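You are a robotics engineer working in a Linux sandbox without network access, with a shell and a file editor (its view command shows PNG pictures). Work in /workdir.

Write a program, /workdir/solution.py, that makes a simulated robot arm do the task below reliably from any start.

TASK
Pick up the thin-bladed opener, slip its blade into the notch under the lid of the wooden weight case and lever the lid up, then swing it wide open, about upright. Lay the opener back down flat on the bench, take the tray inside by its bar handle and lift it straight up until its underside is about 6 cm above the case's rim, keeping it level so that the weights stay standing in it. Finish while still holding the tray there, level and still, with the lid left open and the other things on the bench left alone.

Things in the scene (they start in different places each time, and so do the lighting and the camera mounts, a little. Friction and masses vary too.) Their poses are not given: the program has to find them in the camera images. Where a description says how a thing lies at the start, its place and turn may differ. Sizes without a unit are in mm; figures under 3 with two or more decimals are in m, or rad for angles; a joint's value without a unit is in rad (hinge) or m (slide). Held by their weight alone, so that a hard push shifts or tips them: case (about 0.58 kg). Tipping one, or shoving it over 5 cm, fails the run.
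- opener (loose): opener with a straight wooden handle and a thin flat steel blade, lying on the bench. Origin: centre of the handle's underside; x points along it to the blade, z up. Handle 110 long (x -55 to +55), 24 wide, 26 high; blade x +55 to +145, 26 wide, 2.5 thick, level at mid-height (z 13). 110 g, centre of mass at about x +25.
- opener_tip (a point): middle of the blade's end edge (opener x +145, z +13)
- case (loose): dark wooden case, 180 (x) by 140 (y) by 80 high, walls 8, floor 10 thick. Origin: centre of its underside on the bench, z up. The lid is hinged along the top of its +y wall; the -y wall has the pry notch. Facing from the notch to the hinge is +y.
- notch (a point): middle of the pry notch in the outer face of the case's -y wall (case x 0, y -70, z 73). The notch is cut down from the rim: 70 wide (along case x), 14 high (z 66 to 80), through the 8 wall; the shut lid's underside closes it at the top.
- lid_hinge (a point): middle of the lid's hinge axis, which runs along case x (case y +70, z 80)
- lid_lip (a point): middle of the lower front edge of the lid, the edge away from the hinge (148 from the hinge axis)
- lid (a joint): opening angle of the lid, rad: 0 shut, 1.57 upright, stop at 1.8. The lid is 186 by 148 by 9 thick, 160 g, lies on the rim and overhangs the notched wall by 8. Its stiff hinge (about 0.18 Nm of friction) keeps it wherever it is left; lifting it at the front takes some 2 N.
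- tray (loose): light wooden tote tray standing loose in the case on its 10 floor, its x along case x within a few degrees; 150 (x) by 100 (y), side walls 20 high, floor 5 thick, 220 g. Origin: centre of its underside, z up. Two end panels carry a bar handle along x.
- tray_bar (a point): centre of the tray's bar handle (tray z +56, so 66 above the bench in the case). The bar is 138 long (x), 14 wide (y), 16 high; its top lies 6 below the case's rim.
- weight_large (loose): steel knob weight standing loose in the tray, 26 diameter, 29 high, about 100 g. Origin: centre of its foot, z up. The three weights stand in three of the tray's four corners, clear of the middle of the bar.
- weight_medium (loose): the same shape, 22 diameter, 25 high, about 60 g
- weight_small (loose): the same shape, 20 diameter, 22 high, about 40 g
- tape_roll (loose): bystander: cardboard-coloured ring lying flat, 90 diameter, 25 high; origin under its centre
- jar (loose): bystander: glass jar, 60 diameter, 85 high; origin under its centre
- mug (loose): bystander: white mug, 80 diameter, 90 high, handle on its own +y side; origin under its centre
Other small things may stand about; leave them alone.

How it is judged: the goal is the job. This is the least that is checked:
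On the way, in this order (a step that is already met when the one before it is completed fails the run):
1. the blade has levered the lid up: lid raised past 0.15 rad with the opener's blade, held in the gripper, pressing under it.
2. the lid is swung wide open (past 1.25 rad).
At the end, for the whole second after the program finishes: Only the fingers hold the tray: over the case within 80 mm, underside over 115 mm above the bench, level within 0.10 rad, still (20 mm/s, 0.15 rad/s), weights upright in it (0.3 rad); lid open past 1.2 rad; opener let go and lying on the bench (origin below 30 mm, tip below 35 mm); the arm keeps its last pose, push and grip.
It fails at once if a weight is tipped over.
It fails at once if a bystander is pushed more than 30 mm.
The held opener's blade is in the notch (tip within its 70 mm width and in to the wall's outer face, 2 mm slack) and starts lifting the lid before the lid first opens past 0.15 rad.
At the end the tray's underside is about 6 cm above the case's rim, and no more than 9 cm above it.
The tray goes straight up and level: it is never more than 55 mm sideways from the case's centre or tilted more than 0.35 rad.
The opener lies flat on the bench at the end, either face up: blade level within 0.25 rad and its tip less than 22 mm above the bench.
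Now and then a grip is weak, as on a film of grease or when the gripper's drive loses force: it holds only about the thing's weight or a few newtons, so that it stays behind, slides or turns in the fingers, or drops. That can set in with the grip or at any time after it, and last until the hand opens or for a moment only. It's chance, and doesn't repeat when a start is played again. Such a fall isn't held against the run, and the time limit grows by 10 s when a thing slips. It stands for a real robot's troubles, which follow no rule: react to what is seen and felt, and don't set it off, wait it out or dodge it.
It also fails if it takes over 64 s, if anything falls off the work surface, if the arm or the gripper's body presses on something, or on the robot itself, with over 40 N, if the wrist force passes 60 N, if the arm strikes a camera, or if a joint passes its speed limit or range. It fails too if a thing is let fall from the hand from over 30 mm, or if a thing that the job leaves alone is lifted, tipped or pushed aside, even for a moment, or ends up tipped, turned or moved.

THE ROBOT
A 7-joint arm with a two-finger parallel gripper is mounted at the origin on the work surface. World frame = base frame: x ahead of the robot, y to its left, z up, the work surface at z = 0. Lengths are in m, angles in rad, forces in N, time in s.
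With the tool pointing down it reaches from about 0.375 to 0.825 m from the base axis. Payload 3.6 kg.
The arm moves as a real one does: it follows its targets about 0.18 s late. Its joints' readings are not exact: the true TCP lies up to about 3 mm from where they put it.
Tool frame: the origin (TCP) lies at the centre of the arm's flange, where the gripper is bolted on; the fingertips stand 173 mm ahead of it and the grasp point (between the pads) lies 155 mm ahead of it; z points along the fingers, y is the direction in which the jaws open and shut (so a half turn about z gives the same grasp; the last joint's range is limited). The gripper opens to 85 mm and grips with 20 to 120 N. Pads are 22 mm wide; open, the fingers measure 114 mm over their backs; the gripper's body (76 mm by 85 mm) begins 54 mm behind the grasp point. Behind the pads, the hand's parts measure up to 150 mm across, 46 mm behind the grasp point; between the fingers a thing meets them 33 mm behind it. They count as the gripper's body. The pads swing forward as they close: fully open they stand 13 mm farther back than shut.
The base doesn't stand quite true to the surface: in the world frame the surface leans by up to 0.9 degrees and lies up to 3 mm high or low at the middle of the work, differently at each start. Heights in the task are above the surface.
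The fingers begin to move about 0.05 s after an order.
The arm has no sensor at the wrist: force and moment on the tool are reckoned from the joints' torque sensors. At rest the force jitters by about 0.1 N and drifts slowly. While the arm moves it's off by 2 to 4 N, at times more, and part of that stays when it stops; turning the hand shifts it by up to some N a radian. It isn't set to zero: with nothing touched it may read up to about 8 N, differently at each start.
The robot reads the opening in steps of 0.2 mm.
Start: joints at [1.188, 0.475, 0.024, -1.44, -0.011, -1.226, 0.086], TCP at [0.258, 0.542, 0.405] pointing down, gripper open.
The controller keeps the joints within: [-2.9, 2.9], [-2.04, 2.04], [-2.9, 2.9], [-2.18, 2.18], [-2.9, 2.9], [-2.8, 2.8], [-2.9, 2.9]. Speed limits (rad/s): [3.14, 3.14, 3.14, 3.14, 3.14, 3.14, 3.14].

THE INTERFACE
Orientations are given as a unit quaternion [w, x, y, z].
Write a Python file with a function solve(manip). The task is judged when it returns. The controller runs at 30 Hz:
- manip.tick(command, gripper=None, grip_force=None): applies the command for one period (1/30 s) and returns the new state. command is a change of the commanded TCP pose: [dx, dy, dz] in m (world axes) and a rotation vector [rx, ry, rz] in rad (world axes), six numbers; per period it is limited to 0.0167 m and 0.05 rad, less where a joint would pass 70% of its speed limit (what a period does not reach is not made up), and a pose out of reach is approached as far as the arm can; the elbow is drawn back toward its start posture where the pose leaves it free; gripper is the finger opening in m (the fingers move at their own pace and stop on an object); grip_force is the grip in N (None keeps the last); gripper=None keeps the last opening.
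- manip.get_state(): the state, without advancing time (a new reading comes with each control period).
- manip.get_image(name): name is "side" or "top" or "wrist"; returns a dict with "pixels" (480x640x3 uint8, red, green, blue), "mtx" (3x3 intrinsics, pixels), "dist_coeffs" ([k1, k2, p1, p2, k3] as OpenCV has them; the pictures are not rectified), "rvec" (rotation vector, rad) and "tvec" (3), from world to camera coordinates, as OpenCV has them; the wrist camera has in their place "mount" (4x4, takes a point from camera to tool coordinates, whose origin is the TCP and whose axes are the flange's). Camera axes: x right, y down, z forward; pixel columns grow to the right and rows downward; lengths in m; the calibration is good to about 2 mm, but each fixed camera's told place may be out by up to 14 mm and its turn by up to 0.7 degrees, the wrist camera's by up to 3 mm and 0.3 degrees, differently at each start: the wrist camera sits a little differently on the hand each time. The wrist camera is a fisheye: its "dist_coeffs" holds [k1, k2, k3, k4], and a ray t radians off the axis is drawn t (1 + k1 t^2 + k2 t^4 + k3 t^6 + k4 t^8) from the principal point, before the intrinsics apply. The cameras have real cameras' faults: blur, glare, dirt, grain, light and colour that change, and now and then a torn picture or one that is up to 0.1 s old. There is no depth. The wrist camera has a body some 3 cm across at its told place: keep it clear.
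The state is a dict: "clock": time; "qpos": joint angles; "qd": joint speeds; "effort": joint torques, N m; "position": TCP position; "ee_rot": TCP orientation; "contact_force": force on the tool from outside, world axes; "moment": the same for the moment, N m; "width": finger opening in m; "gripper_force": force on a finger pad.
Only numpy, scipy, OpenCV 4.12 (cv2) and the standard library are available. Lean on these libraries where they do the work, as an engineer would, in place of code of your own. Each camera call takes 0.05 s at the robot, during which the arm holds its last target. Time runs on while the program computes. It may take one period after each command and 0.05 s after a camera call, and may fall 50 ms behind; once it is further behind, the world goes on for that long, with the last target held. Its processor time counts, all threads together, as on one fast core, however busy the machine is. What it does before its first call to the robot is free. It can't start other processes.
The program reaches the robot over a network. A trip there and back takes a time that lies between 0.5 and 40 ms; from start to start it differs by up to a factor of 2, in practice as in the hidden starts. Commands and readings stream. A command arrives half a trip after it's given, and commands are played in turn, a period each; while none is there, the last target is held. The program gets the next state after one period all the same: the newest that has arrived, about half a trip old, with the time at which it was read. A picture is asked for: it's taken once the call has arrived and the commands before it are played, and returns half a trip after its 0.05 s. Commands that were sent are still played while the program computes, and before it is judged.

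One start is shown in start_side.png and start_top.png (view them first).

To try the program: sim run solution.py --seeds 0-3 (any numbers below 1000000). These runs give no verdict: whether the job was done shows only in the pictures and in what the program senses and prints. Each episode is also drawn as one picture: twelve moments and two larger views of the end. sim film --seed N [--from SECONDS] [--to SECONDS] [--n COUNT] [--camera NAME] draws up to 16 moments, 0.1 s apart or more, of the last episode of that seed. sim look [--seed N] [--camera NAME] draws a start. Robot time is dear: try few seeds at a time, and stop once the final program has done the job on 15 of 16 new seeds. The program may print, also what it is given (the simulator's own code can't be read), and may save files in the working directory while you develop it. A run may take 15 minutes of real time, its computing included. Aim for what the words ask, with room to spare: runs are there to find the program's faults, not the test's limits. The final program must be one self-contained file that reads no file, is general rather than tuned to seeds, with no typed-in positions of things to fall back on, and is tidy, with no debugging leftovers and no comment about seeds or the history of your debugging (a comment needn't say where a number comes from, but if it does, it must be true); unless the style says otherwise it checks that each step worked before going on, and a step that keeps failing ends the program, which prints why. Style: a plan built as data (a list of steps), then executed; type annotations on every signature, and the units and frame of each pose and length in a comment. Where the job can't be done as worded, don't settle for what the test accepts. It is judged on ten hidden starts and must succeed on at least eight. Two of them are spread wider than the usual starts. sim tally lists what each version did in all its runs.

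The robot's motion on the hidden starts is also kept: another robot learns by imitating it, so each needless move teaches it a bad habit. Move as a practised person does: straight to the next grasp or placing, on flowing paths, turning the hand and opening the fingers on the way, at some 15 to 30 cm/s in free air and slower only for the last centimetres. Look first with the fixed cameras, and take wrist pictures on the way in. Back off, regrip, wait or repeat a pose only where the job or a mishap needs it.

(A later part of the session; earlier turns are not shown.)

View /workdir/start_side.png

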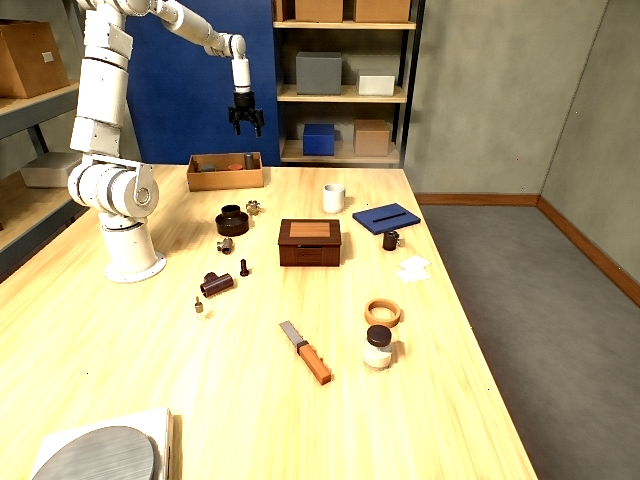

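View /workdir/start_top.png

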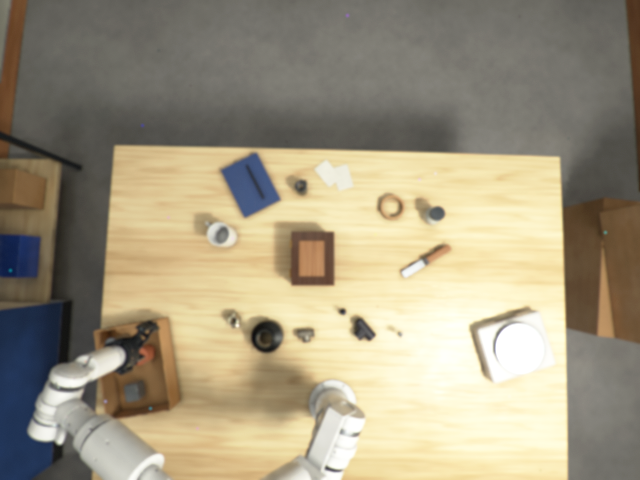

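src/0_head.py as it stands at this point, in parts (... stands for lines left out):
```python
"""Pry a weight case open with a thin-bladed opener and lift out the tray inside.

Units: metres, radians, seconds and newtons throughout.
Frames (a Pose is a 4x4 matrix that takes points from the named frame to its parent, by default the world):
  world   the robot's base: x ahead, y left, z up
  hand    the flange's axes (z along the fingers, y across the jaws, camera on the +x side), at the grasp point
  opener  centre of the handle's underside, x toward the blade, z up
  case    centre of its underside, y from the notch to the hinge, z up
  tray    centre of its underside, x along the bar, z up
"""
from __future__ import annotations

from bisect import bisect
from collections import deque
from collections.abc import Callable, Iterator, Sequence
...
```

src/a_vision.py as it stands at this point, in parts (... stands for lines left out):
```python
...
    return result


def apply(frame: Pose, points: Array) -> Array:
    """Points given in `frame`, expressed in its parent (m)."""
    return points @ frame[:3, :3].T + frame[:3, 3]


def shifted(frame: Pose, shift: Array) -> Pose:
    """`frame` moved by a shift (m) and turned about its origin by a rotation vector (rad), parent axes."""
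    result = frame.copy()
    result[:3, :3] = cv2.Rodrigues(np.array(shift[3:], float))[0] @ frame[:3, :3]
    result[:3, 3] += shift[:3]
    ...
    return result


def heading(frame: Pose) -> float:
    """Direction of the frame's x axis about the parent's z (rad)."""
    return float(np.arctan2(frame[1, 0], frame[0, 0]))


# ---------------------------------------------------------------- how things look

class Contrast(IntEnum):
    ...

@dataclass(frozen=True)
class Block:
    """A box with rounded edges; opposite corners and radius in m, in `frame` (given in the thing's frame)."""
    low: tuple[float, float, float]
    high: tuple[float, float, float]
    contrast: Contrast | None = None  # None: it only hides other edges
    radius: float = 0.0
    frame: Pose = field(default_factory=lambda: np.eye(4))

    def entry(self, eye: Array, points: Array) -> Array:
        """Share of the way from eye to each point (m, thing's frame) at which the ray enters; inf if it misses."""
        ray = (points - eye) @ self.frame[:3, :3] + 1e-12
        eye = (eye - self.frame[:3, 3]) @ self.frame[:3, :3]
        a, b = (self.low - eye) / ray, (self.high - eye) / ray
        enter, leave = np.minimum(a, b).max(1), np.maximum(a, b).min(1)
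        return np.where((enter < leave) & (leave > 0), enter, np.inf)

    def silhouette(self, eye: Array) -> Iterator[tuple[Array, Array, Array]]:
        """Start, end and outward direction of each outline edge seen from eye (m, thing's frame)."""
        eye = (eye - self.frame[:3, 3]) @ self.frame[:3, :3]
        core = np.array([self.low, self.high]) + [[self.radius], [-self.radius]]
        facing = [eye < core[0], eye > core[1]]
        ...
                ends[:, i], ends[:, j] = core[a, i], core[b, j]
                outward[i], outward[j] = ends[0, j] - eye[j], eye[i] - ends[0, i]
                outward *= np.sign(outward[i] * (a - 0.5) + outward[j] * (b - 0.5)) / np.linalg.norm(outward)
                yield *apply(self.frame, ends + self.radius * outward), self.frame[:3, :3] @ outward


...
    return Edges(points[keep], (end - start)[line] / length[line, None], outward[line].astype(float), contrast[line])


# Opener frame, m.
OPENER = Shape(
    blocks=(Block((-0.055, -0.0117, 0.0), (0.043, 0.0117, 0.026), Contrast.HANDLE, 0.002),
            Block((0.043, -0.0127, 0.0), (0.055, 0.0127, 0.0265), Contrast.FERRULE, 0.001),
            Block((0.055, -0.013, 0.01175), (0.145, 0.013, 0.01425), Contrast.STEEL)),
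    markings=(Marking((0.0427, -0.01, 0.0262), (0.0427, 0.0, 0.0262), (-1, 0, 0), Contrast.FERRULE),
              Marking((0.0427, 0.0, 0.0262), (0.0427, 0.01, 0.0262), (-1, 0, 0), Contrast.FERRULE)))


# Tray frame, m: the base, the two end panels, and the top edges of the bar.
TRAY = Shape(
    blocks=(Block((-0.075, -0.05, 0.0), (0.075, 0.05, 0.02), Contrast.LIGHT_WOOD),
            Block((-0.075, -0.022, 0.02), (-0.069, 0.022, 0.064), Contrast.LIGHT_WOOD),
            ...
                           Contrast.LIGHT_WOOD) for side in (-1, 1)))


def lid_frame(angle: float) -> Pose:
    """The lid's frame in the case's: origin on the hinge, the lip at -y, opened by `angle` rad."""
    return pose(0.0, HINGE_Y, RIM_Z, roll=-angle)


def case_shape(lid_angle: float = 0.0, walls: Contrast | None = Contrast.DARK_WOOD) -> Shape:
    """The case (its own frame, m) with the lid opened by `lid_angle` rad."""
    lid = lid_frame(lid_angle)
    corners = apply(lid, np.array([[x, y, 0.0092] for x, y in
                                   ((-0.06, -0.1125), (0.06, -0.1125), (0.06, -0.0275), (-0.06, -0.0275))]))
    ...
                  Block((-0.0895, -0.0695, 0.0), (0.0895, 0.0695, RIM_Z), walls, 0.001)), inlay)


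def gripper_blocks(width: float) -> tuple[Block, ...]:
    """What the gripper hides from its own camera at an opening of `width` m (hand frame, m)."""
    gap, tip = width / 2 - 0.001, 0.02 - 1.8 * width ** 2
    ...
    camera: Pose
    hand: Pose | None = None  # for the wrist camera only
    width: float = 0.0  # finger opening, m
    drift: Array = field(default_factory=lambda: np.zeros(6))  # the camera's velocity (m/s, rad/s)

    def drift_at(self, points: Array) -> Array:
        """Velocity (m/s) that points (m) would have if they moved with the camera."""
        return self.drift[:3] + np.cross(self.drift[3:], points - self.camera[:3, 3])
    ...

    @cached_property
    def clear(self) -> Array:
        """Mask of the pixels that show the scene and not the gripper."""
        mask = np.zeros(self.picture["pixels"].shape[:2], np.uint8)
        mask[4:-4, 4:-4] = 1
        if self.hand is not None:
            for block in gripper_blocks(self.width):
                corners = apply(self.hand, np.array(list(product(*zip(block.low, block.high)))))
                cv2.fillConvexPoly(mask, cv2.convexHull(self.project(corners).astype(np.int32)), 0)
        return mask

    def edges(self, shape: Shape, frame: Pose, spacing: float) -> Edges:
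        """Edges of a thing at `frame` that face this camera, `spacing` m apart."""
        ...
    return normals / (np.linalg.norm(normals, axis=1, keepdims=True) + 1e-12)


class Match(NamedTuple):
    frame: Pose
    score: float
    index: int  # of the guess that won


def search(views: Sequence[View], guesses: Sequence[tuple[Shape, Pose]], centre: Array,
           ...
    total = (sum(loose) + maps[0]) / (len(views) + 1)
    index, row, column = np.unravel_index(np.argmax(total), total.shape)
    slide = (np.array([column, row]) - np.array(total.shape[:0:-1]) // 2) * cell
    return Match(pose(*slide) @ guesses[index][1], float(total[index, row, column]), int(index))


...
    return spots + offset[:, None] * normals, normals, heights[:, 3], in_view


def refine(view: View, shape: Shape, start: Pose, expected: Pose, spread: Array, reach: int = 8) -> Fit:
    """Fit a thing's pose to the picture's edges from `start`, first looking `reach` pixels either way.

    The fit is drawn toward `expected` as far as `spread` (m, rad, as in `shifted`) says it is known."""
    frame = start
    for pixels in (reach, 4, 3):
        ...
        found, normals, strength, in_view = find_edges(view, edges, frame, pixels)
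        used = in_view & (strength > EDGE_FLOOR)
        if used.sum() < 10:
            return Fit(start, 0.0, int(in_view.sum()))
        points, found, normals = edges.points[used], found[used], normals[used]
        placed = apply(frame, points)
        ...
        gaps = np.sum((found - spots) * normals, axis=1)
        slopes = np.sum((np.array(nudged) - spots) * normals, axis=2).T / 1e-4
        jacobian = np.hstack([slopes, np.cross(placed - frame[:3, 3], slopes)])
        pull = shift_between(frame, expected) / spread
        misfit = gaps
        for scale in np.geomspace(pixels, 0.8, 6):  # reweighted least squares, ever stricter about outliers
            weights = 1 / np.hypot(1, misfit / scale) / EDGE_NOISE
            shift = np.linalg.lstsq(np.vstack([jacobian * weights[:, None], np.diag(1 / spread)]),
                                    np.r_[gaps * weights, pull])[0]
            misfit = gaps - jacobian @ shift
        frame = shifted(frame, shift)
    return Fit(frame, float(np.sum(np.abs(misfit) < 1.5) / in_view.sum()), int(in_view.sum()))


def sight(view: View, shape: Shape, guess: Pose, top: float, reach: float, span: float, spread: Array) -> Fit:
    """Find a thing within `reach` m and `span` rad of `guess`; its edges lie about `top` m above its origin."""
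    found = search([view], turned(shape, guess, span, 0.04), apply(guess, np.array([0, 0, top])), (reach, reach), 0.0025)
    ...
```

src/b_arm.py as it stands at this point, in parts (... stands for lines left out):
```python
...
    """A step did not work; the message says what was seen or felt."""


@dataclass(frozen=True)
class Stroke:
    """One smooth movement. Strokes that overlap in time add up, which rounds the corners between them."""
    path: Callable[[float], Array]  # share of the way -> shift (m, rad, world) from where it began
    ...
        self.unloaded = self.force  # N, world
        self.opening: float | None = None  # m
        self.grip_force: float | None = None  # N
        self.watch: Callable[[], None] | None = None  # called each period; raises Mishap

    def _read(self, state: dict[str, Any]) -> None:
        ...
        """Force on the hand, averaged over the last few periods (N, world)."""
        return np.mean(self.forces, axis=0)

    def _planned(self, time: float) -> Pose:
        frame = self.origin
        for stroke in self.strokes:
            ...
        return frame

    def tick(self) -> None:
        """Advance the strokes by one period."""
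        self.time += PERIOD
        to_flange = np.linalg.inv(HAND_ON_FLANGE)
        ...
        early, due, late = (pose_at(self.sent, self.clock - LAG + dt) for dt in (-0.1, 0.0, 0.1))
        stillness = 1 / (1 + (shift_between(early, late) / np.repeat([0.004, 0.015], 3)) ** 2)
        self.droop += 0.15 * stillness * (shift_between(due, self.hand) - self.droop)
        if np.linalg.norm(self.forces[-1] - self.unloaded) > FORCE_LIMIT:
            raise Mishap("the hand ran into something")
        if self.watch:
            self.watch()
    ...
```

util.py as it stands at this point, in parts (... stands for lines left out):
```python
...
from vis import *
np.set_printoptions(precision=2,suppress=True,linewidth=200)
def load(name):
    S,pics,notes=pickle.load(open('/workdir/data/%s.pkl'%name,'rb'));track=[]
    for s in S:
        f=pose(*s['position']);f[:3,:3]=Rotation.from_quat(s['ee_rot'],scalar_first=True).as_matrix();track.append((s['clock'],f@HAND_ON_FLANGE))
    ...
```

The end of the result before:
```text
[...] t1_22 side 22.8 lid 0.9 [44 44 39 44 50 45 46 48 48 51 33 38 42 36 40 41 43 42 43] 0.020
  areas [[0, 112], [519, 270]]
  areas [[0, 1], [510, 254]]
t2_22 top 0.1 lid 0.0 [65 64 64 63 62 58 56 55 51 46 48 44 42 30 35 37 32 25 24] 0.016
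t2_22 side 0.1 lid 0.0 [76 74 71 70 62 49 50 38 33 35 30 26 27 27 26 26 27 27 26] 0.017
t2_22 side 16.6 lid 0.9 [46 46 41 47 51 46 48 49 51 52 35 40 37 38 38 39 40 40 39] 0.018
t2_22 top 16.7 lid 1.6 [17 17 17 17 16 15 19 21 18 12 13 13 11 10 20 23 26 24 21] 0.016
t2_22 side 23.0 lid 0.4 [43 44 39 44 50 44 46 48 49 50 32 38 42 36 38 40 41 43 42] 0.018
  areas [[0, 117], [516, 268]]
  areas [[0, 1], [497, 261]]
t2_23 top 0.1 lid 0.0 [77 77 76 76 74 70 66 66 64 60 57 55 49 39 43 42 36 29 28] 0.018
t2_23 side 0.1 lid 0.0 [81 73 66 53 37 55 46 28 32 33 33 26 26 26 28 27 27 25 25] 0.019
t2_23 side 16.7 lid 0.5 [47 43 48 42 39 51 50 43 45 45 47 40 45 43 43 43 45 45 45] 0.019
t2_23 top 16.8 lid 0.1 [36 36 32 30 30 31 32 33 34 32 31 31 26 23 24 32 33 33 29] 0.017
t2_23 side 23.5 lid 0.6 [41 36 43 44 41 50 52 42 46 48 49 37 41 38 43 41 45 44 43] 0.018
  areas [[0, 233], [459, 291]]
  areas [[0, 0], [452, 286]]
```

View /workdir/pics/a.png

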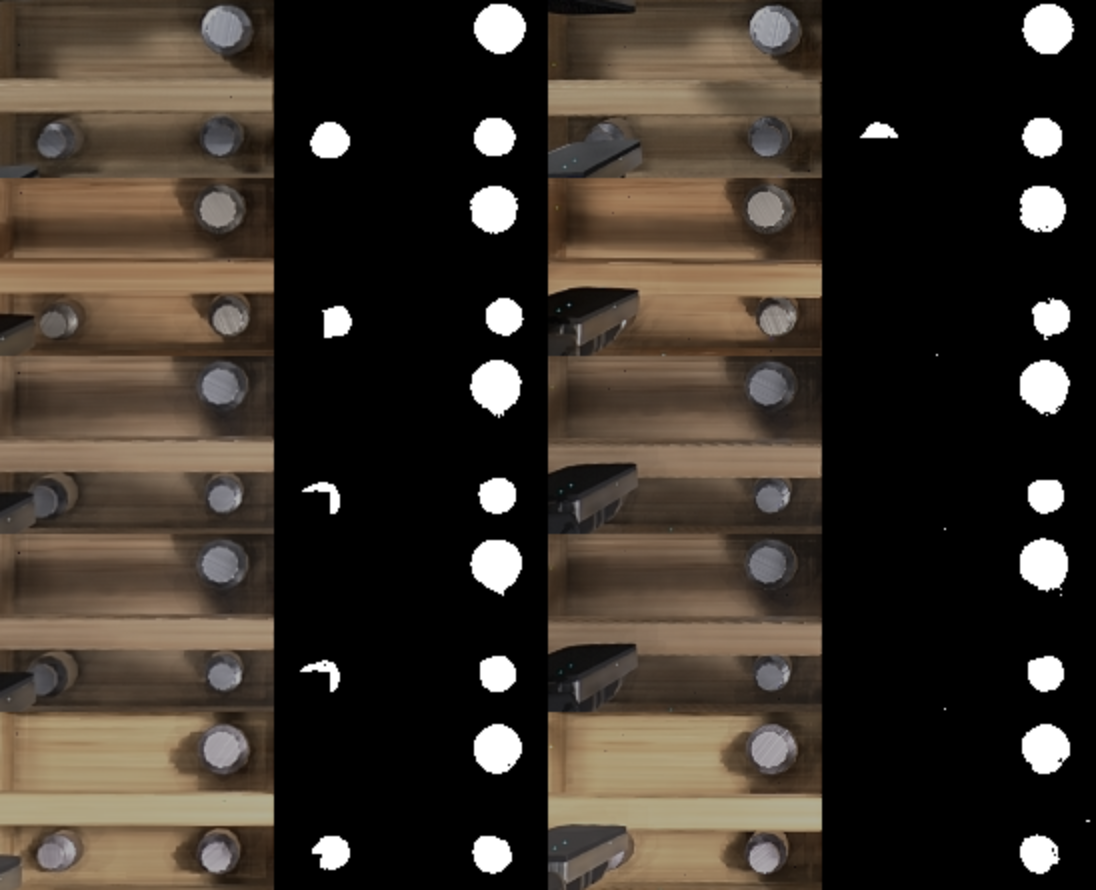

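```bash
cd /workdir; cat > src/0_head.py <<'E'
"""Pry a weight case open with a thin-bladed opener and lift out the tray inside.

The fixed cameras give rough places, the wrist camera exact ones on the way in; both work by
matching the edges of a box model. PLAN, at the end of the file, lists the steps.

Units: metres, radians, seconds and newtons throughout.
Frames (a Pose is a 4x4 matrix that takes points from the named frame to its parent, by default the world):
  world   the robot's base: x ahead, y left, z up
  hand    the flange's axes (z along the fingers, y across the jaws, camera on the +x side), at the grasp point
  opener  centre of the handle's underside, x toward the blade, z up
  case    centre of its underside, y from the notch to the hinge, z up
  tray    centre of its underside, x along the bar, z up
"""
from __future__ import annotations

from bisect import bisect
from collections import Counter, deque
from collections.abc import Callable, Iterator, Sequence
from dataclasses import dataclass, field, replace
from enum import IntEnum
from functools import cached_property
from itertools import product
from typing import Any, NamedTuple

import cv2
import numpy as np
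from scipy.interpolate import PchipInterpolator
from scipy.ndimage import gaussian_filter1d, maximum_filter
from scipy.optimize import lsq_linear
from scipy.spatial.transform import Rotation

Array = np.ndarray
Pose = np.ndarray

# The robot.
PERIOD = 1 / 30  # s
LAG = 0.21  # s from a command to the reading that shows it
HAND_ON_FLANGE = np.array([[1, 0, 0, 0], [0, 1, 0, 0], [0, 0, 1, 0.155], [0, 0, 0, 1.0]])  # m, flange frame
WORK_CENTRE = np.array([0.6, 0.0, 0.0])  # m, world: middle of the area that the arm can reach
WORK_REACH = (0.27, 0.55)  # m either way from it, in world x and y
TRAVEL_SPEED = 0.26  # m/s
TURN_RATE = 1.1  # rad/s
FORCE_LIMIT = 32.0  # N on the hand, at which any step is broken off
OPENING = 0.048  # m; narrow enough for the hand to pass the upright lid
CLOSING_GRIP = 20.0  # N; the pads press a thing onto its support as they clamp, so they close gently
CARRYING_GRIP = 40.0  # N; a much harder grip makes the wrist chatter when the blade touches the lid
WEAK_GRIP = 17.0  # N on a pad, below which the grip has failed

# The cameras.
PICTURE_AGE = 0.055  # s from a fresh picture to the reading that comes with it
STALE = 0.11  # s by which a picture may be older than that
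ROW_TIME = 0.018 / 480  # s between the exposures of two pixel rows
CAMERA_SLACK = 0.025  # m by which the two fixed cameras may disagree about a place
EDGE_FLOOR = 0.008  # least slope of contrast, per half pixel, that counts as an edge
MIN_SCORE = 0.4  # least match score that counts as found
MIN_SUPPORT = 0.6  # least share of a fitted outline that must lie on edges of the picture
# How well a pose is known before a fit: x, y, z (m) and turns about them (rad), in the picture's frame.
LYING_SPREAD = np.array([0.05, 0.05, 0.05, 0.003, 0.003, 0.3])  # world
FALLEN_SPREAD = np.array([0.05, 0.05, 0.05, 0.1, 0.1, 0.3])  # world
HELD_SPREAD = np.array([0.004, 0.004, 0.004, 0.005, 0.01, 0.03])  # hand
SLIPPED_SPREAD = np.array([0.01, 0.004, 0.01, 0.005, 0.2, 0.03])  # hand

# The case and the way its lid is opened (case frame, m; lid angles in rad).
HINGE_Y = 0.070
RIM_Z = 0.080
NOTCH_Z = 0.073
FLOOR_Z = 0.010
STANDOFF_Y = -0.112  # where the tip starts to go in, clear of the lid's lip
PRY_RADIUS = 0.122  # from the hinge to where the tip presses on the lid
NOTCH_ANGLE = float(np.arcsin((NOTCH_Z - RIM_Z) / PRY_RADIUS))  # the tip's angle about the hinge in the notch
LEVERED = 0.45
WIDE_OPEN = 1.70  # a little past upright, to leave room for the hand
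BLADE_TILT = 0.175  # rad; tip down going in, which keeps the handle high, and tip up once the lid has risen

# The opener (opener frame, m).
TIP = np.array([0.145, 0.0, 0.013])
UNDERSIDE = np.array([[-0.055, 0.0, 0.0], [0.055, 0.0, 0.0], [0.145, 0.0, 0.0117]])

# Heights (m).
CARRY_CLEARANCE = 0.105  # of the opener's lowest point above the bench: over the case, the jar and the mug
SURVEY_HEIGHT = 0.25  # of the hand, world z, while it looks for something
HOVER_HEIGHT = 0.18  # of the hand above the bench on its way to the tray
TRAY_HEIGHT = RIM_Z + 0.06  # of the tray's underside above the bench at the end

MAX_FAILURES = 3  # of one step, at which the program gives up


E
python3 - <<'E'
s=open('src/a_vision.py').read()
def rep(a,b):
    global s
    assert a in s,a
    s=s.replace(a,b)
rep(" / EDGE_NOISE","")
rep('''def heading(''','''def raised(frame: Pose, height: float) -> Pose:
    """`frame` moved up by `height` m."""
    return at_height(frame, frame[2, 3] + height)


def heading(''')
rep('''# ---------------------------------------------------------------- how things look''','''def dip(frame: Pose) -> float:
    """Angle by which the frame's x axis points below the parent's x-y plane (rad)."""
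    return float(-np.arcsin(frame[2, 0]))


def pointing_down(position: Array, yaw: float) -> Pose:
    """Hand pose at `position` (m, world), fingers down, with its camera side toward `yaw` (rad)."""
    return pose(*position, yaw, roll=np.pi)


# ---------------------------------------------------------------- how things look''')
rep('''        if self.hand is not None:
            for block in gripper_blocks(self.width):
                corners = apply(self.hand, np.array(list(product(*zip(block.low, block.high)))))
                cv2.fillConvexPoly(mask, cv2.convexHull(self.project(corners).astype(np.int32)), 0)
        return mask
''','''        gripper = () if self.hand is None else ((gripper_blocks(self.width), self.hand),)
        for blocks, frame in gripper + self.hidden:
            for block in blocks:
                corners = apply(frame @ block.frame, np.array(list(product(*zip(block.low, block.high)))))
                cv2.fillConvexPoly(mask, cv2.convexHull(self.project(corners).astype(np.int32)), 0)
        return mask

    def without(self, blocks: tuple[Block, ...], frame: Pose) -> View:
        """This picture, less the pixels covered by the blocks of a thing at `frame`."""
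        return replace(self, hidden=self.hidden + ((blocks, frame),))
''')
rep("that show the scene and not the gripper","that show neither the gripper nor a hidden thing")
rep("(m/s, rad/s)\n","(m/s, rad/s)\n    hidden: tuple[tuple[tuple[Block, ...], Pose], ...] = ()  # things to overlook, each with its pose\n")
rep('''def gripper_blocks''','''NOTCHED_WALL = (Block((-0.09, -0.07, 0.0), (0.09, -0.062, RIM_Z)),)  # case frame, m


def gripper_blocks''')
rep("""with the lid opened by `lid_angle` rad.\"\"\"
    lid = lid_frame(lid_angle)""","""with its lid shut; with `walls` None only the lid's edges are drawn.\"\"\"
    lid = pose(0.0, HINGE_Y, RIM_Z)""")
rep("def case_shape(lid_angle: float = 0.0, walls","def case_shape(walls")
i=s.index("def lid_frame");j=s.index("def case_shape");s=s[:i]+s[j:]
i=s.index("    lid = pose(0.0, HINGE_Y");j=s.index("NOTCHED_WALL")
s=s[:i]+'''    corners = [(x, y, 0.0892) for x, y in ((-0.06, -0.0425), (0.06, -0.0425), (0.06, 0.0425), (-0.06, 0.0425))]
    sides = ((0, -1, 0), (1, 0, 0), (0, 1, 0), (-1, 0, 0))
    return Shape((Block((-0.0925, -0.0774, RIM_Z), (0.0925, 0.0694, 0.089), Contrast.DARK_WOOD, 0.002),
                  Block((-0.0895, -0.0695, 0.0), (0.0895, 0.0695, RIM_Z), walls, 0.001)),
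                 tuple(Marking(corners[i], corners[(i + 1) % 4], sides[i], Contrast.INLAY) for i in range(4)))


'''+s[j:]
# blocks are axis-aligned in their thing's frame
rep("; opposite corners and radius in m, in `frame` (given in the thing's frame).","; opposite corners and radius in m, in the thing's frame.")
rep("    frame: Pose = field(default_factory=lambda: np.eye(4))\n","")
rep("""        ray = (points - eye) @ self.frame[:3, :3] + 1e-12
        eye = (eye - self.frame[:3, 3]) @ self.frame[:3, :3]
""","        ray = points - eye + 1e-12\n")
rep("        eye = (eye - self.frame[:3, 3]) @ self.frame[:3, :3]\n","")
rep("yield *apply(self.frame, ends + self.radius * outward), self.frame[:3, :3] @ outward","yield *(ends + self.radius * outward), outward")
rep("frame @ block.frame","frame")
rep("# Opener frame, m.\nOPENER = Shape(","# Opener frame, m: handle, ferrule and blade.\nOPENER_SHAPE = Shape(");rep("TRAY = Shape(","TRAY_SHAPE = Shape(")
rep('''(Marking((0.0427, -0.01, 0.0262), (0.0427, 0.0, 0.0262), (-1, 0, 0), Contrast.FERRULE),
              Marking((0.0427, 0.0, 0.0262), (0.0427, 0.01, 0.0262), (-1, 0, 0), Contrast.FERRULE)))''','''(Marking((0.0427, -0.01, 0.0262), (0.0427, 0.01, 0.0262), (-1, 0, 0), Contrast.FERRULE),))''')
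rep("    index: int  # of the guess that won\n","");rep(", float(total[index, row, column]), int(index))",", float(total[index, row, column]))")
rep("class Match(NamedTuple):\n    frame: Pose\n    score: float\n","class Match(NamedTuple):\n    frame: Pose  # in the picture's frame, m\n    score: float  # -1..1\n")
rep('''    frame: Pose
    support: float  # share of the edge samples in view that lie on an edge of the picture
    samples: int  # edge samples in view
''','''    frame: Pose  # in the picture's frame, m
    support: float  # share of the edge samples in view that lie on an edge of the picture
    view: View
''')
rep("Fit(start, 0.0, int(in_view.sum()))","Fit(start, 0.0, view)");rep("in_view.sum()), int(in_view.sum()))","in_view.sum()), view)")
rep("start: Pose, expected: Pose, spread","start: Pose, spread");rep("drawn toward `expected`","drawn toward `start`");rep("shift_between(frame, expected)","shift_between(frame, start)")
i=s.index("def sight(")
s=s[:i]+'''def merge(fits: Sequence[Fit]) -> Pose:
    """One pose (world) from several fits, allowing for each wrist picture being up to STALE s older than it seems."""
    reference, count = fits[-1].frame, len(fits)
    rows, targets = [np.hstack([np.zeros((count, 6)), np.eye(count) / 0.04])], [np.zeros(count)]
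    for index, (frame, support, view) in enumerate(fits):
        error = np.repeat([0.006, 0.04], 3) * np.linalg.norm(view.camera[:3, 3] - frame[:3, 3]) / support ** 2
        row = np.eye(6, 6 + count)
        row[:, 6 + index] = np.r_[view.drift_at(frame[:3, 3]), view.drift[3:]]
        rows.append(row / error[:, None])
        targets.append(shift_between(reference, frame) / error)
    bounds = np.r_[np.full(6, -np.inf), np.zeros(count)], np.r_[np.full(6, np.inf), np.full(count, STALE)]
    return shifted(reference, lsq_linear(np.vstack(rows), np.concatenate(targets), bounds, "bvls").x[:6])


@dataclass(frozen=True)
class Thing:
    """Something to find, and perhaps to grasp. Lengths in m, in its own frame."""
    name: str
    shape: Shape
    edge_height: float  # about where most of its edges lie
    thickness: float = 0.0  # between the jaws
    grip_point: tuple[float, float, float] = (0.0, 0.0, 0.0)

    def middle(self, frame: Pose) -> Array:
        """The point at edge height over its origin when it is at `frame` (m, the frame's parent)."""
        return apply(frame, np.array([0.0, 0.0, self.edge_height]))

    def near(self, view: View, guess: Pose, reach: float, span: float, spread: Array = LYING_SPREAD) -> Fit:
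        """Find it in a wrist picture within `reach` m and `span` rad of `guess` (world)."""
        found = search([view], turned(self.shape, guess, span, 0.04), self.middle(guess), (reach, reach), 0.0025)
        return refine(view, self.shape, found.frame, spread)

    def in_fingers(self, view: View, guesses: Sequence[Pose], spread: Array) -> Fit:
        """Find it between the jaws, slid along them from one of the guesses (hand frame)."""
        view = view.in_hand()
        found = search([view], [(self.shape, guess) for guess in guesses], np.zeros(3), (0.026, 0.002), 0.002)
        return refine(view, self.shape, found.frame, spread, 12)


CASE = Thing("case", case_shape(), 0.089)
OPENER = Thing("opener", OPENER_SHAPE, 0.02, 0.024, (0.025, 0.0, 0.031))  # held over its centre of mass
TRAY = Thing("tray", TRAY_SHAPE, 0.04, 0.014, (0.0, 0.0, 0.058))


def tray_balance(fit: Fit) -> float:
    """Where along the bar the loaded tray balances (m, tray x), from the weights seen at its +x end."""
    # A grid of 1 mm cells over that half of the tray, at the height of the weights' shoulders.
    grid = fit.frame[:3] @ np.array([[0.001, 0, 0], [0, 0.001, -0.044], [0, 0, 0.022], [0, 0, 1]])
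    levels = LOG_LEVEL[cv2.remap(fit.view.picture["pixels"], *fit.view.plane_map(grid, (68, 88)), cv2.INTER_LINEAR)]
    warmth = levels[..., 0] - levels[..., 2]
    steel = warmth < 0.4 * np.median(warmth)
    grams = sum(np.interp(corner.sum(), [100, 200, 310, 380, 480], [0, 40, 40, 60, 100]) for corner in np.split(steel, 2))
    # 200 g of weights stand some 47 mm either side of the middle, in a tray of 220 g.
    return float(0.047 * (2 * np.clip(grams, 40, 160) - 200) / 420)


'''
open('src/a_vision.py','w').write(s)

s=open('src/b_arm.py').read()
rep('''@dataclass(frozen=True)
class Stroke''','''class Blocked(Mishap):
    """The hand, or what it holds, has run into something."""


@dataclass(frozen=True)
class Stroke''')
rep('''    def _planned''','''    @property
    def aim(self) -> Pose:
        """Where the hand will settle once the running strokes have ended (world)."""
        return shifted(self.goal, self.droop)

    def _planned''')
rep('''        if np.linalg.norm(self.forces[-1] - self.unloaded) > FORCE_LIMIT:
            raise Mishap("the hand ran into something")''','''        if self.guarded and np.linalg.norm(self.forces[-1] - self.unloaded) > FORCE_LIMIT:
            raise Blocked("the hand ran into something")''')
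rep("        self.watch: Callable","        self.guarded = True  # whether FORCE_LIMIT applies\n        self.watch: Callable")
i=s.index("    def halt(");j=s.index("    def grip(")
s=s[:i]+'''    def brake(self) -> None:
        """Drop the strokes and come smoothly to rest."""
        ramp = 0.2  # s
        self.origin = self._planned(self.time)
        velocity = shift_between(self._planned(self.time - PERIOD), self.origin) / PERIOD
        self.strokes = [Stroke(lambda share: velocity * ramp * (share - 0.5), self.time - ramp, ramp, ramp)]
        self.goal = shifted(self.origin, velocity * ramp / 2)

    def back_off(self, seconds: float) -> None:
        """Drop the strokes and return at once to where the hand was `seconds` s ago."""
        self.origin = self.goal = self.sent[-1][1]
        self.strokes, self.guarded = [], False
        self.move(pose_at(self.track, self.clock - seconds), speed=0.4, ramp=0.1)
        self.finish()
        self.guarded = True

'''+s[j:]
rep("Advance the strokes by one period.","Advance the strokes by one period, in a step (m, rad) that the controller can take whole.")
open('src/b_arm.py','w').write(s)
E
cat > src/c_job.py <<'E'
# ---------------------------------------------------------------- the job

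@dataclass
class Job:
    """What is known so far. Poses are in the world (m) unless a comment says otherwise."""
    arm: Arm
    surveyed: bool = False
    case: Pose = field(default_factory=pose)
    case_measured: bool = False  # by the wrist camera
    lid: float = 0.0  # rad; the lid is open at least this far
    opener: Pose = field(default_factory=pose)  # where it was last seen or let go
    opener_lost: bool = False
    rest: Pose | None = None  # where the opener first lay, so a free place to lay it down
    tray: Pose = field(default_factory=pose)  # standing in the case
    tray_fit: Fit | None = None  # a sighting that still holds
    holding: Thing | None = None
    gripped: Pose = field(default_factory=pose)  # the held thing in the hand frame as the jaws closed
    held: Pose = field(default_factory=pose)  # the same as last seen

    @property
    def bench(self) -> float:
        """Height of the bench at the case (m, world)."""
        return float(self.case[2, 3])

    @property
    def lid_open(self) -> bool:
        return self.lid >= WIDE_OPEN

    @property
    def opener_flat(self) -> bool:
        """Whether the opener lay flat on the bench when last seen or let go."""
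        return abs(self.opener[2, 3] - self.bench) < 0.015 and self.opener[2, 2] > np.cos(0.12)


def look(arm: Arm, thing: Thing, guess: Pose, reach: float, span: float, spread: Array = LYING_SPREAD) -> Fit:
    """Sight a thing with the wrist camera, arguments as in Thing.near; a bad picture is taken again."""
    for _ in range(3):
        fit = thing.near(arm.wrist_view(), guess, reach, span, spread)
        if fit.support >= MIN_SUPPORT:
            return fit
        arm.tick()
    raise Mishap(f"the {thing.name} is not where it was expected")


def rise(arm: Arm, height: float) -> None:
    """Start straight up to `height` (m, world) unless already there, and go on until the next stroke can blend in."""
    if arm.aim[2, 3] < height - 0.01:
        arm.move(at_height(arm.aim, height), speed=0.22, ramp=0.4)
        arm.flow()


def grasp_pose(thing: Thing, frame: Pose, along: float = 0.0) -> Pose:
    """The hand's pose (world) for taking a thing at `frame`, `along` m from its usual grip point.

    The camera goes over the opener's handle, and over the tray's +x end."""
    point = apply(frame, np.array([thing.grip_point[0] + along, 0.0, thing.edge_height]))
    point[2] += thing.grip_point[2] - thing.edge_height
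    return pointing_down(point, heading(frame) + (np.pi if thing is OPENER else 0.0))


def take(job: Job, thing: Thing, first: Fit, spread: Array = LYING_SPREAD) -> Pose:
    """Come down on a thing sighted from above, looking once more, and close on it. Returns its pose (world)."""
    arm = job.arm
    grasp = grasp_pose(thing, first.frame)
    arm.move(raised(grasp, 0.04), speed=0.2)
    arm.run_until(lambda: arm.hand[2, 3] < grasp[2, 3] + 0.1)
    second = look(arm, thing, first.frame, 0.03, 0.04, spread)
    frame = merge([first, second])
    arm.move(grasp_pose(thing, frame, tray_balance(second) if thing is TRAY else 0.0), speed=0.08, ramp=0.4)
    arm.finish(0.1)
    arm.grip(0.0, CLOSING_GRIP)
    deadline = arm.time + 0.7
    while arm.pad_force < WEAK_GRIP or arm.width > thing.thickness + 0.004:
        if arm.time > deadline:
            raise Mishap(f"no firm grip on the {thing.name}: {arm.pad_force:.0f} N at {arm.width * 1000:.0f} mm")
        arm.tick()
    if arm.width < thing.thickness - 0.005:
        raise Mishap(f"the fingers missed the {thing.name}")
    job.holding = thing
    job.gripped = job.held = np.linalg.inv(arm.hand) @ frame
    feel_grip(job)
    return frame


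def feel_grip(job: Job) -> None:
    """From now on, tighten the grip once the held thing is off its support and break off if the grip fails."""
    arm, thing = job.arm, job.holding
    start_height = arm.hand[2, 3]  # m, world
    recent: deque[float] = deque([CLOSING_GRIP], maxlen=3)  # N on a pad

    def watch() -> None:
        recent.append(arm.pad_force)
        if arm.hand[2, 3] > start_height + 0.002:
            arm.grip(0.0, CARRYING_GRIP)
        if arm.width < thing.thickness - 0.006 or max(recent) < WEAK_GRIP:
            raise Mishap(f"the grip on the {thing.name} failed: {arm.pad_force:.0f} N at {arm.width * 1000:.0f} mm")

    arm.watch = watch


def check_hold(job: Job) -> View:
    """See that the held thing sits level in the fingers where it was gripped. Returns the picture."""
    for _ in range(2):
        view = job.arm.wrist_view()
        fit = job.holding.in_fingers(view, [job.held], HELD_SPREAD)
        slide, turn = np.linalg.norm(fit.frame[:3, 3] - job.gripped[:3, 3]), abs(dip(fit.frame))
        if fit.support >= MIN_SUPPORT and slide < 0.008 and turn < 0.06:
            job.held = fit.frame
            return view
        job.arm.tick()
    raise Mishap(f"the {job.holding.name} has moved in the fingers")


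def still_held(job: Job) -> bool:
    """After a mishap: whether the thing is still between the pads and, if so, how it sits there now."""
    arm, thing = job.arm, job.holding
    arm.finish(0.1)
    if arm.width < thing.thickness - 0.005:
        return False
    guesses = [pose(z=sink, pitch=turn) @ job.held
               for sink in (0.0, 0.008, 0.016) for turn in np.arange(-0.7, 0.71, 0.1)]
    fit = thing.in_fingers(arm.wrist_view(), guesses, SLIPPED_SPREAD)
    if fit.support >= MIN_SUPPORT:
        job.held = fit.frame
    return True


def lower_and_release(job: Job, waypoints: Sequence[Pose]) -> bool:
    """Lower the held thing through hand poses (world), stopping early on firm contact, and let go.

    Returns whether it was still held by then."""
    arm = job.arm
    arm.move(raised(waypoints[0], 0.015), speed=0.18)
    arm.flow()
    arm.grip(0.0, CLOSING_GRIP)
    arm.move(*waypoints, speed=0.06, ramp=0.3)
    in_air = arm.force[2]  # N
    arm.run_until(lambda: arm.forces[-1][2] > in_air + 12)
    if arm.strokes:
        arm.back_off(0.05)
    held = arm.width > job.holding.thickness - 0.005
    arm.watch = job.holding = None
    arm.finish(0.1)
    arm.grip(OPENING)
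    arm.finish(0.1)
    return held


def carry_opener(job: Job, goal: Pose) -> None:
    """Take the held opener out from under the lid if need be, and over everything to above `goal` (hand, world)."""
    arm = job.arm
    opener = arm.aim @ job.held
    tip = apply(np.linalg.inv(job.case) @ opener, TIP)  # m, case frame
    if not job.lid_open and abs(tip[0]) < 0.1 and -0.085 < tip[1] < 0.1:
        backward = np.maximum(-opener[:3, 0], [-1, -1, 0])
        distance = (tip[1] - STANDOFF_Y) / max(-backward @ job.case[:3, 1], 0.5)
        arm.move(pose(*backward * distance) @ arm.aim, speed=0.15, ramp=0.3)
        arm.flow()
    hang = max(hand[2, 3] - apply(hand @ job.held, UNDERSIDE)[:, 2].min() for hand in (arm.aim, goal))  # m
    height = max(job.bench + CARRY_CLEARANCE + hang, goal[2, 3])
    rise(arm, height)
    arm.move(at_height(goal, height), speed=TRAVEL_SPEED)
    arm.flow()


def prying_pose(job: Job, angle: float, tip_y: float | None = None) -> Pose:
    """The hand's pose (world) with the tip at `angle` (rad) about the hinge, or level with that at `tip_y` (m, case)."""
    y = HINGE_Y - PRY_RADIUS * np.cos(angle) if tip_y is None else tip_y
    tilt = np.interp(angle, [NOTCH_ANGLE, 0.7], [BLADE_TILT, -BLADE_TILT])
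    tip = pose(0.0, y, RIM_Z + PRY_RADIUS * np.sin(angle), np.pi / 2, tilt)
    return job.case @ tip @ pose(*-TIP) @ np.linalg.inv(job.held)


def entry_angle(job: Job) -> float:
    """The tip's angle about the hinge (rad) at which it goes in under the lid."""
    return max(NOTCH_ANGLE, job.lid - 0.15)


def follow_lid(job: Job, start: float, end: float, speed: float) -> None:
    """Start the tip along the lid's arc between two angles (rad) at `speed` m/s."""
    angles = np.linspace(start, end, int(np.ceil((end - start) / 0.12)) + 1)[1:]
    job.arm.move(*(prying_pose(job, angle) for angle in angles), speed=speed, ramp=0.4)


# ---------------------------------------------------------------- the steps

def find_opener_from_afar(job: Job, views: Sequence[View]) -> Pose:
    """The opener's rough pose on the bench (world), from the fixed cameras' pictures."""
    centre = pose(*WORK_CENTRE)
    found = search([view.without(CASE.shape.blocks, job.case) for view in views],
                   turned(OPENER.shape, centre, np.pi, np.pi / 24), OPENER.middle(centre), WORK_REACH, 0.005)
    if found.score < MIN_SCORE:
        raise Mishap("the opener is not to be seen")
    return found.frame


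def survey(job: Job) -> None:
    """Find the case and the opener roughly with the fixed cameras."""
    views = [job.arm.fixed_view(name) for name in ("top", "side")]
    centre = pose(*WORK_CENTRE)
    found = search(views, turned(case_shape(None), centre, np.pi / 2, np.pi / 30), CASE.middle(centre), WORK_REACH, 0.006)
    if found.score < MIN_SCORE:
        raise Mishap("the case is not to be seen")
    job.case = found.frame
    job.opener = find_opener_from_afar(job, views)
    job.surveyed = True


def measure_case(job: Job) -> None:
    """Fly level over the case toward the opener, and measure the case in passing."""
    arm = job.arm
    arm.grip(OPENING)
    rise(arm, SURVEY_HEIGHT)
    above_opener = at_height(grasp_pose(OPENER, job.opener), SURVEY_HEIGHT)
    # The camera has its clearest view 45 mm to its own side of the fingers.
    over_case = pointing_down(np.r_[job.case[:2, 3], SURVEY_HEIGHT], heading(above_opener)) @ pose(-0.045)
    arm.move(over_case, above_opener, speed=TRAVEL_SPEED, ramp=0.6)
    arm.run_until(lambda: np.linalg.norm(arm.hand[:2, 3] - over_case[:2, 3]) < 0.06)
    first = look(arm, CASE, job.case, 0.06, 0.12)
    due = arm.time + 0.2
    arm.run_until(lambda: arm.time > due)
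    fits = [first, look(arm, CASE, first.frame, 0.03, 0.04)]
    if max(fit.support for fit in fits) < 0.85:
        # Only the lid's inlay, which lies nearer the hinge, tells the notched side from above.
        others = [CASE.near(fit.view, fit.frame @ pose(y=-0.008, yaw=np.pi), 0.01, 0.0) for fit in fits]
        if all(other.support > fit.support + 0.1 for fit, other in zip(fits, others)):
            fits = others
    job.case, job.case_measured = merge(fits), True


def pick_up_opener(job: Job) -> None:
    arm = job.arm
    arm.grip(OPENING)
    above = grasp_pose(OPENER, job.opener)
    rise(arm, above[2, 3] + 0.15)
    above = at_height(above, arm.aim[2, 3])
    if np.linalg.norm(shift_between(arm.aim, above)) > 0.03:
        arm.move(above, speed=TRAVEL_SPEED)
    arm.flow()
    spread = LYING_SPREAD if job.opener_flat else FALLEN_SPREAD
    job.opener_lost = True  # until the fingers have it
    job.opener = take(job, OPENER, look(arm, OPENER, job.opener, 0.06, 0.16, spread), spread)
    job.opener_lost = False
    if job.rest is None:
        job.rest = job.opener


def insert_blade(job: Job) -> None:
    """Carry the opener to the notch and slip the blade in under the lid."""
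    arm, angle = job.arm, entry_angle(job)
    carry_opener(job, prying_pose(job, angle, STANDOFF_Y))
    check_hold(job)
    arm.move(prying_pose(job, angle, STANDOFF_Y), speed=0.12, ramp=0.4)
    arm.finish(0.0)
    inside = prying_pose(job, angle)
    arm.move(inside, speed=0.07 if job.lid == 0 else 0.15, ramp=0.3)
    due = arm.time + 0.2
    arm.run_until(lambda: arm.time > due)
    arm.move(inside, speed=0.07, ramp=0.2)  # takes out the droop that has shown since coming down
    in_air = arm.force  # N, world
    while arm.time_left() > 0.25:
        arm.tick()
        if (in_air - arm.force) @ job.case[:3, 1] > 5.5:
            job.case_measured = job.lid > 0
            raise Blocked("the blade met the case, not the notch")


def lever_lid(job: Job) -> None:
    """Tip the blade up under the lid until the lid is well off the rim."""
    follow_lid(job, entry_angle(job), LEVERED, 0.07)
    job.arm.flow()
    check_hold(job)


def swing_lid(job: Job) -> None:
    """Push the lid on round its hinge, then see that the tray lies uncovered."""
    arm = job.arm
    follow_lid(job, max(LEVERED, entry_angle(job)), WIDE_OPEN, 0.13)
    halfway = arm.time + arm.time_left() / 2
    arm.run_until(lambda: arm.time > halfway)
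    check_hold(job)
    job.lid = max(job.lid, LEVERED)
    arm.finish()
    for _ in range(3):
        view = check_hold(job)
        view = view.without(OPENER.shape.blocks, view.hand @ job.held).without(NOTCHED_WALL, job.case)
        yaw = 0.0 if job.case[:3, 0] @ job.case[:3, 3] > 0 else np.pi  # the tray's +x is its end away from the base
        fit = TRAY.near(view, job.case @ pose(z=FLOOR_Z, yaw=yaw), 0.025, 0.12)
        if fit.support >= MIN_SUPPORT:
            job.lid, job.tray, job.tray_fit = WIDE_OPEN, fit.frame, fit
            return
    job.lid, job.case_measured = 0.0, False
    raise Mishap("the tray is not to be seen, so the lid has not opened")


def lay_opener_down(job: Job) -> None:
    """Put the opener back where it first lay. If it has turned in the fingers, the bench turns it back."""
    arm = job.arm
    upright = grasp_pose(OPENER, job.rest)
    tilt = dip(upright @ job.held)
    waypoints = []
    for angle in np.linspace(0.0, tilt, int(abs(tilt) / 0.1) + 1)[::-1]:
        opener = job.rest @ pose(*TIP, pitch=angle) @ pose(*-TIP)
        opener = raised(opener, job.rest[2, 3] + 0.003 - apply(opener, UNDERSIDE)[:, 2].min())
        waypoints.append(pointing_down((opener @ np.linalg.inv(job.held))[:3, 3], heading(upright)))
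    if np.linalg.norm(shift_between(arm.aim, waypoints[0])[[0, 1, 5]] * [1, 1, 0.1]) > 0.015:
        carry_opener(job, waypoints[0])
    job.opener, job.opener_lost = job.rest, True  # until it is seen lying there
    if not lower_and_release(job, waypoints):
        raise Mishap("the opener fell from the fingers")
    arm.move(at_height(arm.aim, job.bench + HOVER_HEIGHT), speed=0.22, ramp=0.4)
    arm.flow()
    job.opener = at_height(look(arm, OPENER, job.rest, 0.03, 0.12).frame, job.rest[2, 3])
    job.opener_lost = False


def put_back_opener(job: Job) -> None:
    """After a mishap, lay the opener down for a fresh grip, unless it has fallen already."""
    if still_held(job):
        job.arm.watch = lambda: require(job.arm.width > OPENER.thickness - 0.006, "the opener fell from the fingers")
        lay_opener_down(job)
    else:
        job.opener, job.opener_lost, job.holding = job.arm.hand @ job.held, True, None


def require(condition: bool, otherwise: str) -> None:
    if not condition:
        raise Mishap(otherwise)


def find_opener(job: Job) -> None:
    """Look for the opener from above the place where it was lost: flat, on the case, or leaning on it."""
    arm = job.arm
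    arm.grip(OPENING)
    rise(arm, SURVEY_HEIGHT + 0.03)
    spot = np.r_[apply(job.opener, np.array([0.045, 0.0, 0.0]))[:2], SURVEY_HEIGHT + 0.03]  # m, world
    arm.move(pointing_down(spot, heading(arm.aim)) @ pose(-0.03), speed=TRAVEL_SPEED)
    arm.finish()
    view = arm.wrist_view()
    lies = [(0.0, 0.0)]  # height of the opener's origin above the bench (m) and its dip (rad)
    if np.linalg.norm(spot[:2] - job.case[:2, 3]) < 0.25:
        lies += [(0.066, 0.0), (0.085, 0.0), (0.022, -0.4), (0.036, -0.7), (0.075, 0.3), (0.09, 0.6)]
    fits = []
    for height, tilt in lies:
        guess = pose(*spot[:2], job.bench + height, heading(job.opener), tilt)
        found = search([view], turned(OPENER.shape, guess, np.pi if height == 0 else 0.8, 0.08),
                       OPENER.middle(guess), (0.16, 0.16), 0.004)
        fit = OPENER.near(view, found.frame, 0.01, 0.04, LYING_SPREAD if height == 0 else FALLEN_SPREAD)
        fits.append((fit.support + found.score, fit))
    best = max(fits, key=lambda entry: entry[0])[1]
    if best.support >= MIN_SUPPORT:
        job.opener = best.frame
    else:
        job.opener = find_opener_from_afar(job, [arm.fixed_view(name) for name in ("top", "side")])
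    job.opener_lost = False


def grasp_tray(job: Job) -> None:
    """Reach into the case and take the bar where the tray balances."""
    arm, height = job.arm, job.bench + HOVER_HEIGHT
    arm.grip(OPENING)
    rise(arm, height)
    arm.move(at_height(grasp_pose(TRAY, job.tray), height), speed=TRAVEL_SPEED)
    arm.flow()
    first, job.tray_fit = job.tray_fit, None
    job.tray = take(job, TRAY, first or look(arm, TRAY, job.tray, 0.03, 0.16))


def lift_tray(job: Job) -> None:
    """Lift the tray straight up, seeing that it stays put in the fingers, and hold it there."""
    arm = job.arm
    start = arm.aim
    arm.move(raised(start, job.bench + TRAY_HEIGHT - job.tray[2, 3]), speed=0.13, ramp=0.6)
    arm.run_until(lambda: arm.hand[2, 3] > start[2, 3] + 0.025)
    check_hold(job)
    arm.finish(0.4)
    check_hold(job)
    tray = np.linalg.inv(job.case) @ arm.hand @ job.held  # m, case frame
    require(abs(tray[2, 3] - TRAY_HEIGHT) < 0.015 and tray[2, 2] > np.cos(0.07), "the tray is not level at its height")
    arm.finish(0.1)


def put_back_tray(job: Job) -> None:
    """After a mishap, level the tray and stand it in the case again for a fresh grip, unless it has fallen."""
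    arm = job.arm
    if still_held(job):
        seat = raised(job.tray, 0.002) @ np.linalg.inv(job.held)
        if arm.aim[2, 3] > seat[2, 3] + 0.03:
            arm.move(at_height(seat, arm.aim[2, 3]), speed=0.1, ramp=0.3)
            arm.flow()
        lower_and_release(job, [seat])
    job.holding = None


@dataclass(frozen=True)
class Step:
    name: str
    act: Callable[[Job], None]  # raises Mishap if it did not work
    needed: Callable[[Job], bool]


# After a mishap the plan starts over; `needed` passes over what is done and brings in the remedies.
PLAN = [
    Step("survey the bench", survey, lambda job: not job.surveyed),
    Step("put the opener back", put_back_opener, lambda job: job.holding is OPENER),
    Step("put the tray back", put_back_tray, lambda job: job.holding is TRAY),
    Step("find the opener", find_opener, lambda job: job.opener_lost),
    Step("measure the case", measure_case, lambda job: not job.case_measured),
    Step("pick up the opener", pick_up_opener, lambda job: not (job.lid_open and job.opener_flat)),
    Step("slip the blade into the notch", insert_blade, lambda job: not job.lid_open),
    Step("lever the lid up", lever_lid, lambda job: not job.lid_open),
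    Step("swing the lid open", swing_lid, lambda job: not job.lid_open),
    Step("lay the opener down", lay_opener_down, lambda job: job.holding is OPENER),
    Step("grasp the tray", grasp_tray, lambda job: True),
    Step("lift the tray", lift_tray, lambda job: True),
]


def solve(manip: Any) -> None:
    """Run the plan; give up, saying why, when one step keeps failing."""
    job = Job(Arm(manip))
    failures: Counter[str] = Counter()
    while True:
        try:
            for step in PLAN:
                if step.needed(job):
                    step.act(job)
            print("Done: the lid is open, the opener laid down and the tray held above the case.")
            return
        except Mishap as mishap:
            job.arm.watch = None
            if isinstance(mishap, Blocked):
                job.arm.back_off(0.3)
            else:
                job.arm.brake()
            failures[step.name] += 1
            if failures[step.name] >= MAX_FAILURES:
                print(f"Giving up: could not {step.name}: {mishap}.")
                return
            print(f"Trouble in '{step.name}': {mishap}.")
E
cat > src/trace.py <<'E'

np.set_printoptions(precision=1,suppress=True,linewidth=200)
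def _show(T): return '%s %s'%((T[:3,3]*1e3).round(1),np.degrees(Rotation.from_matrix(T[:3,:3]).as_euler('ZYX')).round(1))
def _log(*a): REC.notes.append('%.2f '%REC.states[-1]['clock']+' '.join(map(str,a)))
def _wrap(cls,name):
    f=getattr(cls,name)
    def g(self,*a,**k):
        r=f(self,*a,**k); _log('   ',name,self.name,_show(r.frame),'sup %.2f'%r.support); return r
    setattr(cls,name,g)
_wrap(Thing,'near');_wrap(Thing,'in_fingers')
_tb0=tray_balance
def tray_balance(f):
    r=_tb0(f); _log('    balance %.1f'%(r*1e3)); return r
def _step(s):
    def act(job):
        global JOB,STEP
        JOB=job;STEP=(s.name,job.arm.clock)
        _log(s.name)
        try: s.act(job)
        except Mishap as m: _log('!!',m); raise
        finally: REC.notes.append(dict(step=s.name,t=job.arm.clock,case=job.case,opener=job.opener,tray=job.tray,held=job.held,hand=job.arm.hand))
    return Step(s.name,act,s.needed)
PLAN=[_step(s) for s in PLAN]
E
cat > build.sh <<'E'
cat src/0_head.py src/a_vision.py src/b_arm.py src/c_job.py > solution.py
cp solution.py vis.py; cat solution.py src/trace.py src/rec.py > dev.py
E
cat > notes.py <<'E'
import pickle,sys
for n in sys.argv[1:]:
    print('==',n)
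    for x in pickle.load(open('data/%s.pkl'%n,'rb'))[2]:
        if isinstance(x,str): print(x)
E
sh build.sh; python3 - <<'E'
from util import *
import time
for name in('t1_20','t1_21','t1_22','t2_22','t2_23'):
    S,V,n=load(name);W=[v for v in V if v.name=='wrist'];case,op,held=n[1];print(name)
    for v in W[4:-2]:
        t=time.process_time();f=OPENER.in_fingers(v,[held],HELD_SPREAD);print('  ',show(np.linalg.inv(held)@f.frame),'%.2f %.3f'%(f.support,time.process_time()-t))
    v=W[-3];v=v.without(OPENER.shape.blocks,v.hand@f.frame).without(NOTCHED_WALL,case)
    f=TRAY.near(v,case@pose(z=.01),.025,.12);print(' tray',show(np.linalg.inv(case)@f.frame),'%.2f'%f.support,'neg',['%.2f'%TRAY.near(w,case@pose(z=.01),.025,.12).support for w in W[:2]],
      'bal',[round(1e3*tray_balance(TRAY.near(w,case@pose(z=.01),.025,.12)),1) for w in W[-2:]],
      'flip',['%.2f/%.2f'%(CASE.near(w,case,.03,.04).support,CASE.near(w,CASE.near(w,case,.03,.04).frame@pose(y=-.008,yaw=np.pi),.01,0).support) for w in W[:2]])
    g=[pose(z=s,pitch=t)@held for s in(0,.008,.016) for t in np.arange(-.7,.71,.1)];t=time.process_time();f=OPENER.in_fingers(W[5],g,SLIPPED_SPREAD);print(' full',show(np.linalg.inv(held)@f.frame),'%.2f %.3f'%(f.support,time.process_time()-t))
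E
```

```text
t1_20
   [-0.7  1.5 -1.1] [-0.3  0.9 -0. ] 1.00 0.022
   [-0.7  1.5 -1. ] [-0.3  0.9 -0. ] 1.00 0.018
   [-0.7  1.4 -0.8] [-0.4  1.  -0. ] 1.00 0.015
   [-0.8  1.3 -0.9] [-0.5  0.9 -0. ] 1.00 0.016
   [-0.6  1.2 -1.5] [-0.5  0.4 -0. ] 1.00 0.016
   [-0.6  1.2 -1.5] [-0.5  0.3 -0. ] 0.98 0.016
 tray [ 1.3 -6.3 11.5] [ 2.5 -0.   0.1] 0.82 neg ['0.42', '0.47'] bal [9.1, 9.0] flip ['0.83/0.72', '0.93/0.80']
 full [-1.2  1.5 -0.4] [-0.4  2.7  0. ] 1.00 0.043
t1_21
   [-0.2  0.7  0.2] [-0.2  0.6 -0. ] 0.98 0.018
   [-0.3  0.6  0.3] [-0.3  0.6 -0. ] 0.95 0.016
   [-0.3  0.7  0.3] [-0.4  0.8 -0. ] 0.98 0.018
   [-0.2  0.6  0. ] [-0.3  0.6 -0. ] 0.91 0.015
   [-0.   0.6 -0.3] [-0.4  0.1 -0. ] 0.91 0.015
   [ 0.   0.6 -0.5] [-0.5 -0.2 -0. ] 0.93 0.016
 tray [ 0.   5.1 10.6] [-1.8  0.1  0.1] 0.94 neg ['0.46', '0.43'] bal [5.1, 4.1] flip ['0.81/0.60', '1.00/0.77']
 full [-0.6  0.7  0.7] [-0.4  1.8 -0. ] 0.95 0.050
t1_22
   [ 0.9 -0.1 -0.7] [0.  0.2 0. ] 1.00 0.018
   [ 0.6  0.2 -0.2] [-0.1  0.8 -0. ] 1.00 0.018
   [ 0.6  0.2 -0.1] [-0.1  0.7 -0. ] 1.00 0.017
   [ 0.5  0.2 -0.1] [-0.1  0.9 -0. ] 1.00 0.016
   [ 0.6  0.1 -0.5] [-0.1  0.6 -0. ] 0.98 0.015
   [ 0.9  0.1 -1.1] [-0.2 -0.1 -0. ] 0.95 0.015
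   [ 0.9  0.1 -1.1] [-0.1 -0.1 -0. ] 0.98 0.015
 tray [ 0.7  8.5 10.7] [1.7 0.1 0.1] 0.94 neg ['0.40', '0.52'] bal [9.0, 9.0] flip ['0.81/0.73', '1.00/0.75']
 full [-26.1   0.5   0.6] [-0.4 -0.9  0.1] 0.71 0.049
t2_22
   [1.  0.1 2.9] [-0.2  0.8 -0. ] 0.98 0.018
   [-27.3   0.    3.8] [ 0.7 -0.2 -0. ] 0.76 0.017
   [-27.8   0.4   4.8] [-0.6  0.1  0. ] 0.73 0.019
   [-31.9   0.2   3.5] [-0.3 -0.1 -0. ] 0.74 0.017
   [ 1.2 -0.1  2.1] [-0.4  0.1 -0. ] 0.98 0.015
   [ 1.4 -0.1  1.9] [-0.3 -0.2 -0. ] 0.98 0.015
 tray [ 0.7  7.2 10.9] [1.7 0.1 0.1] 0.95 neg ['0.40', '0.54'] bal [9.0, 9.0] flip ['0.81/0.70', '1.00/0.76']
 full [0.6 0.2 3.5] [-0.1  2.2 -0. ] 0.97 0.054
t2_23
   [0.2 0.3 0. ] [-0.1  0.4 -0. ] 1.00 0.018
   [ 1.   0.3 -2. ] [-0.2 -0.1 -0. ] 1.00 0.017
   [ 1.   0.2 -1.9] [-0.3  0.1 -0.1] 1.00 0.019
   [ 1.   0.1 -2. ] [-0.3 -0.1 -0. ] 1.00 0.018
   [ 1.   0.1 -2.2] [-0.3 -0.2 -0. ] 0.98 0.019
   [ 1.1  0.2 -2.3] [-0.4 -0.4 -0. ] 0.95 0.018
 tray [ 4.4  3.9 13. ] [-1.2 -0.   0.1] 0.81 neg ['0.39', '0.48'] bal [7.1, 6.5] flip ['0.82/0.64', '1.00/0.73']
 full [-1.1 -0.1 -5.2] [-1.   5.9 -0.1] 0.81 0.048
```

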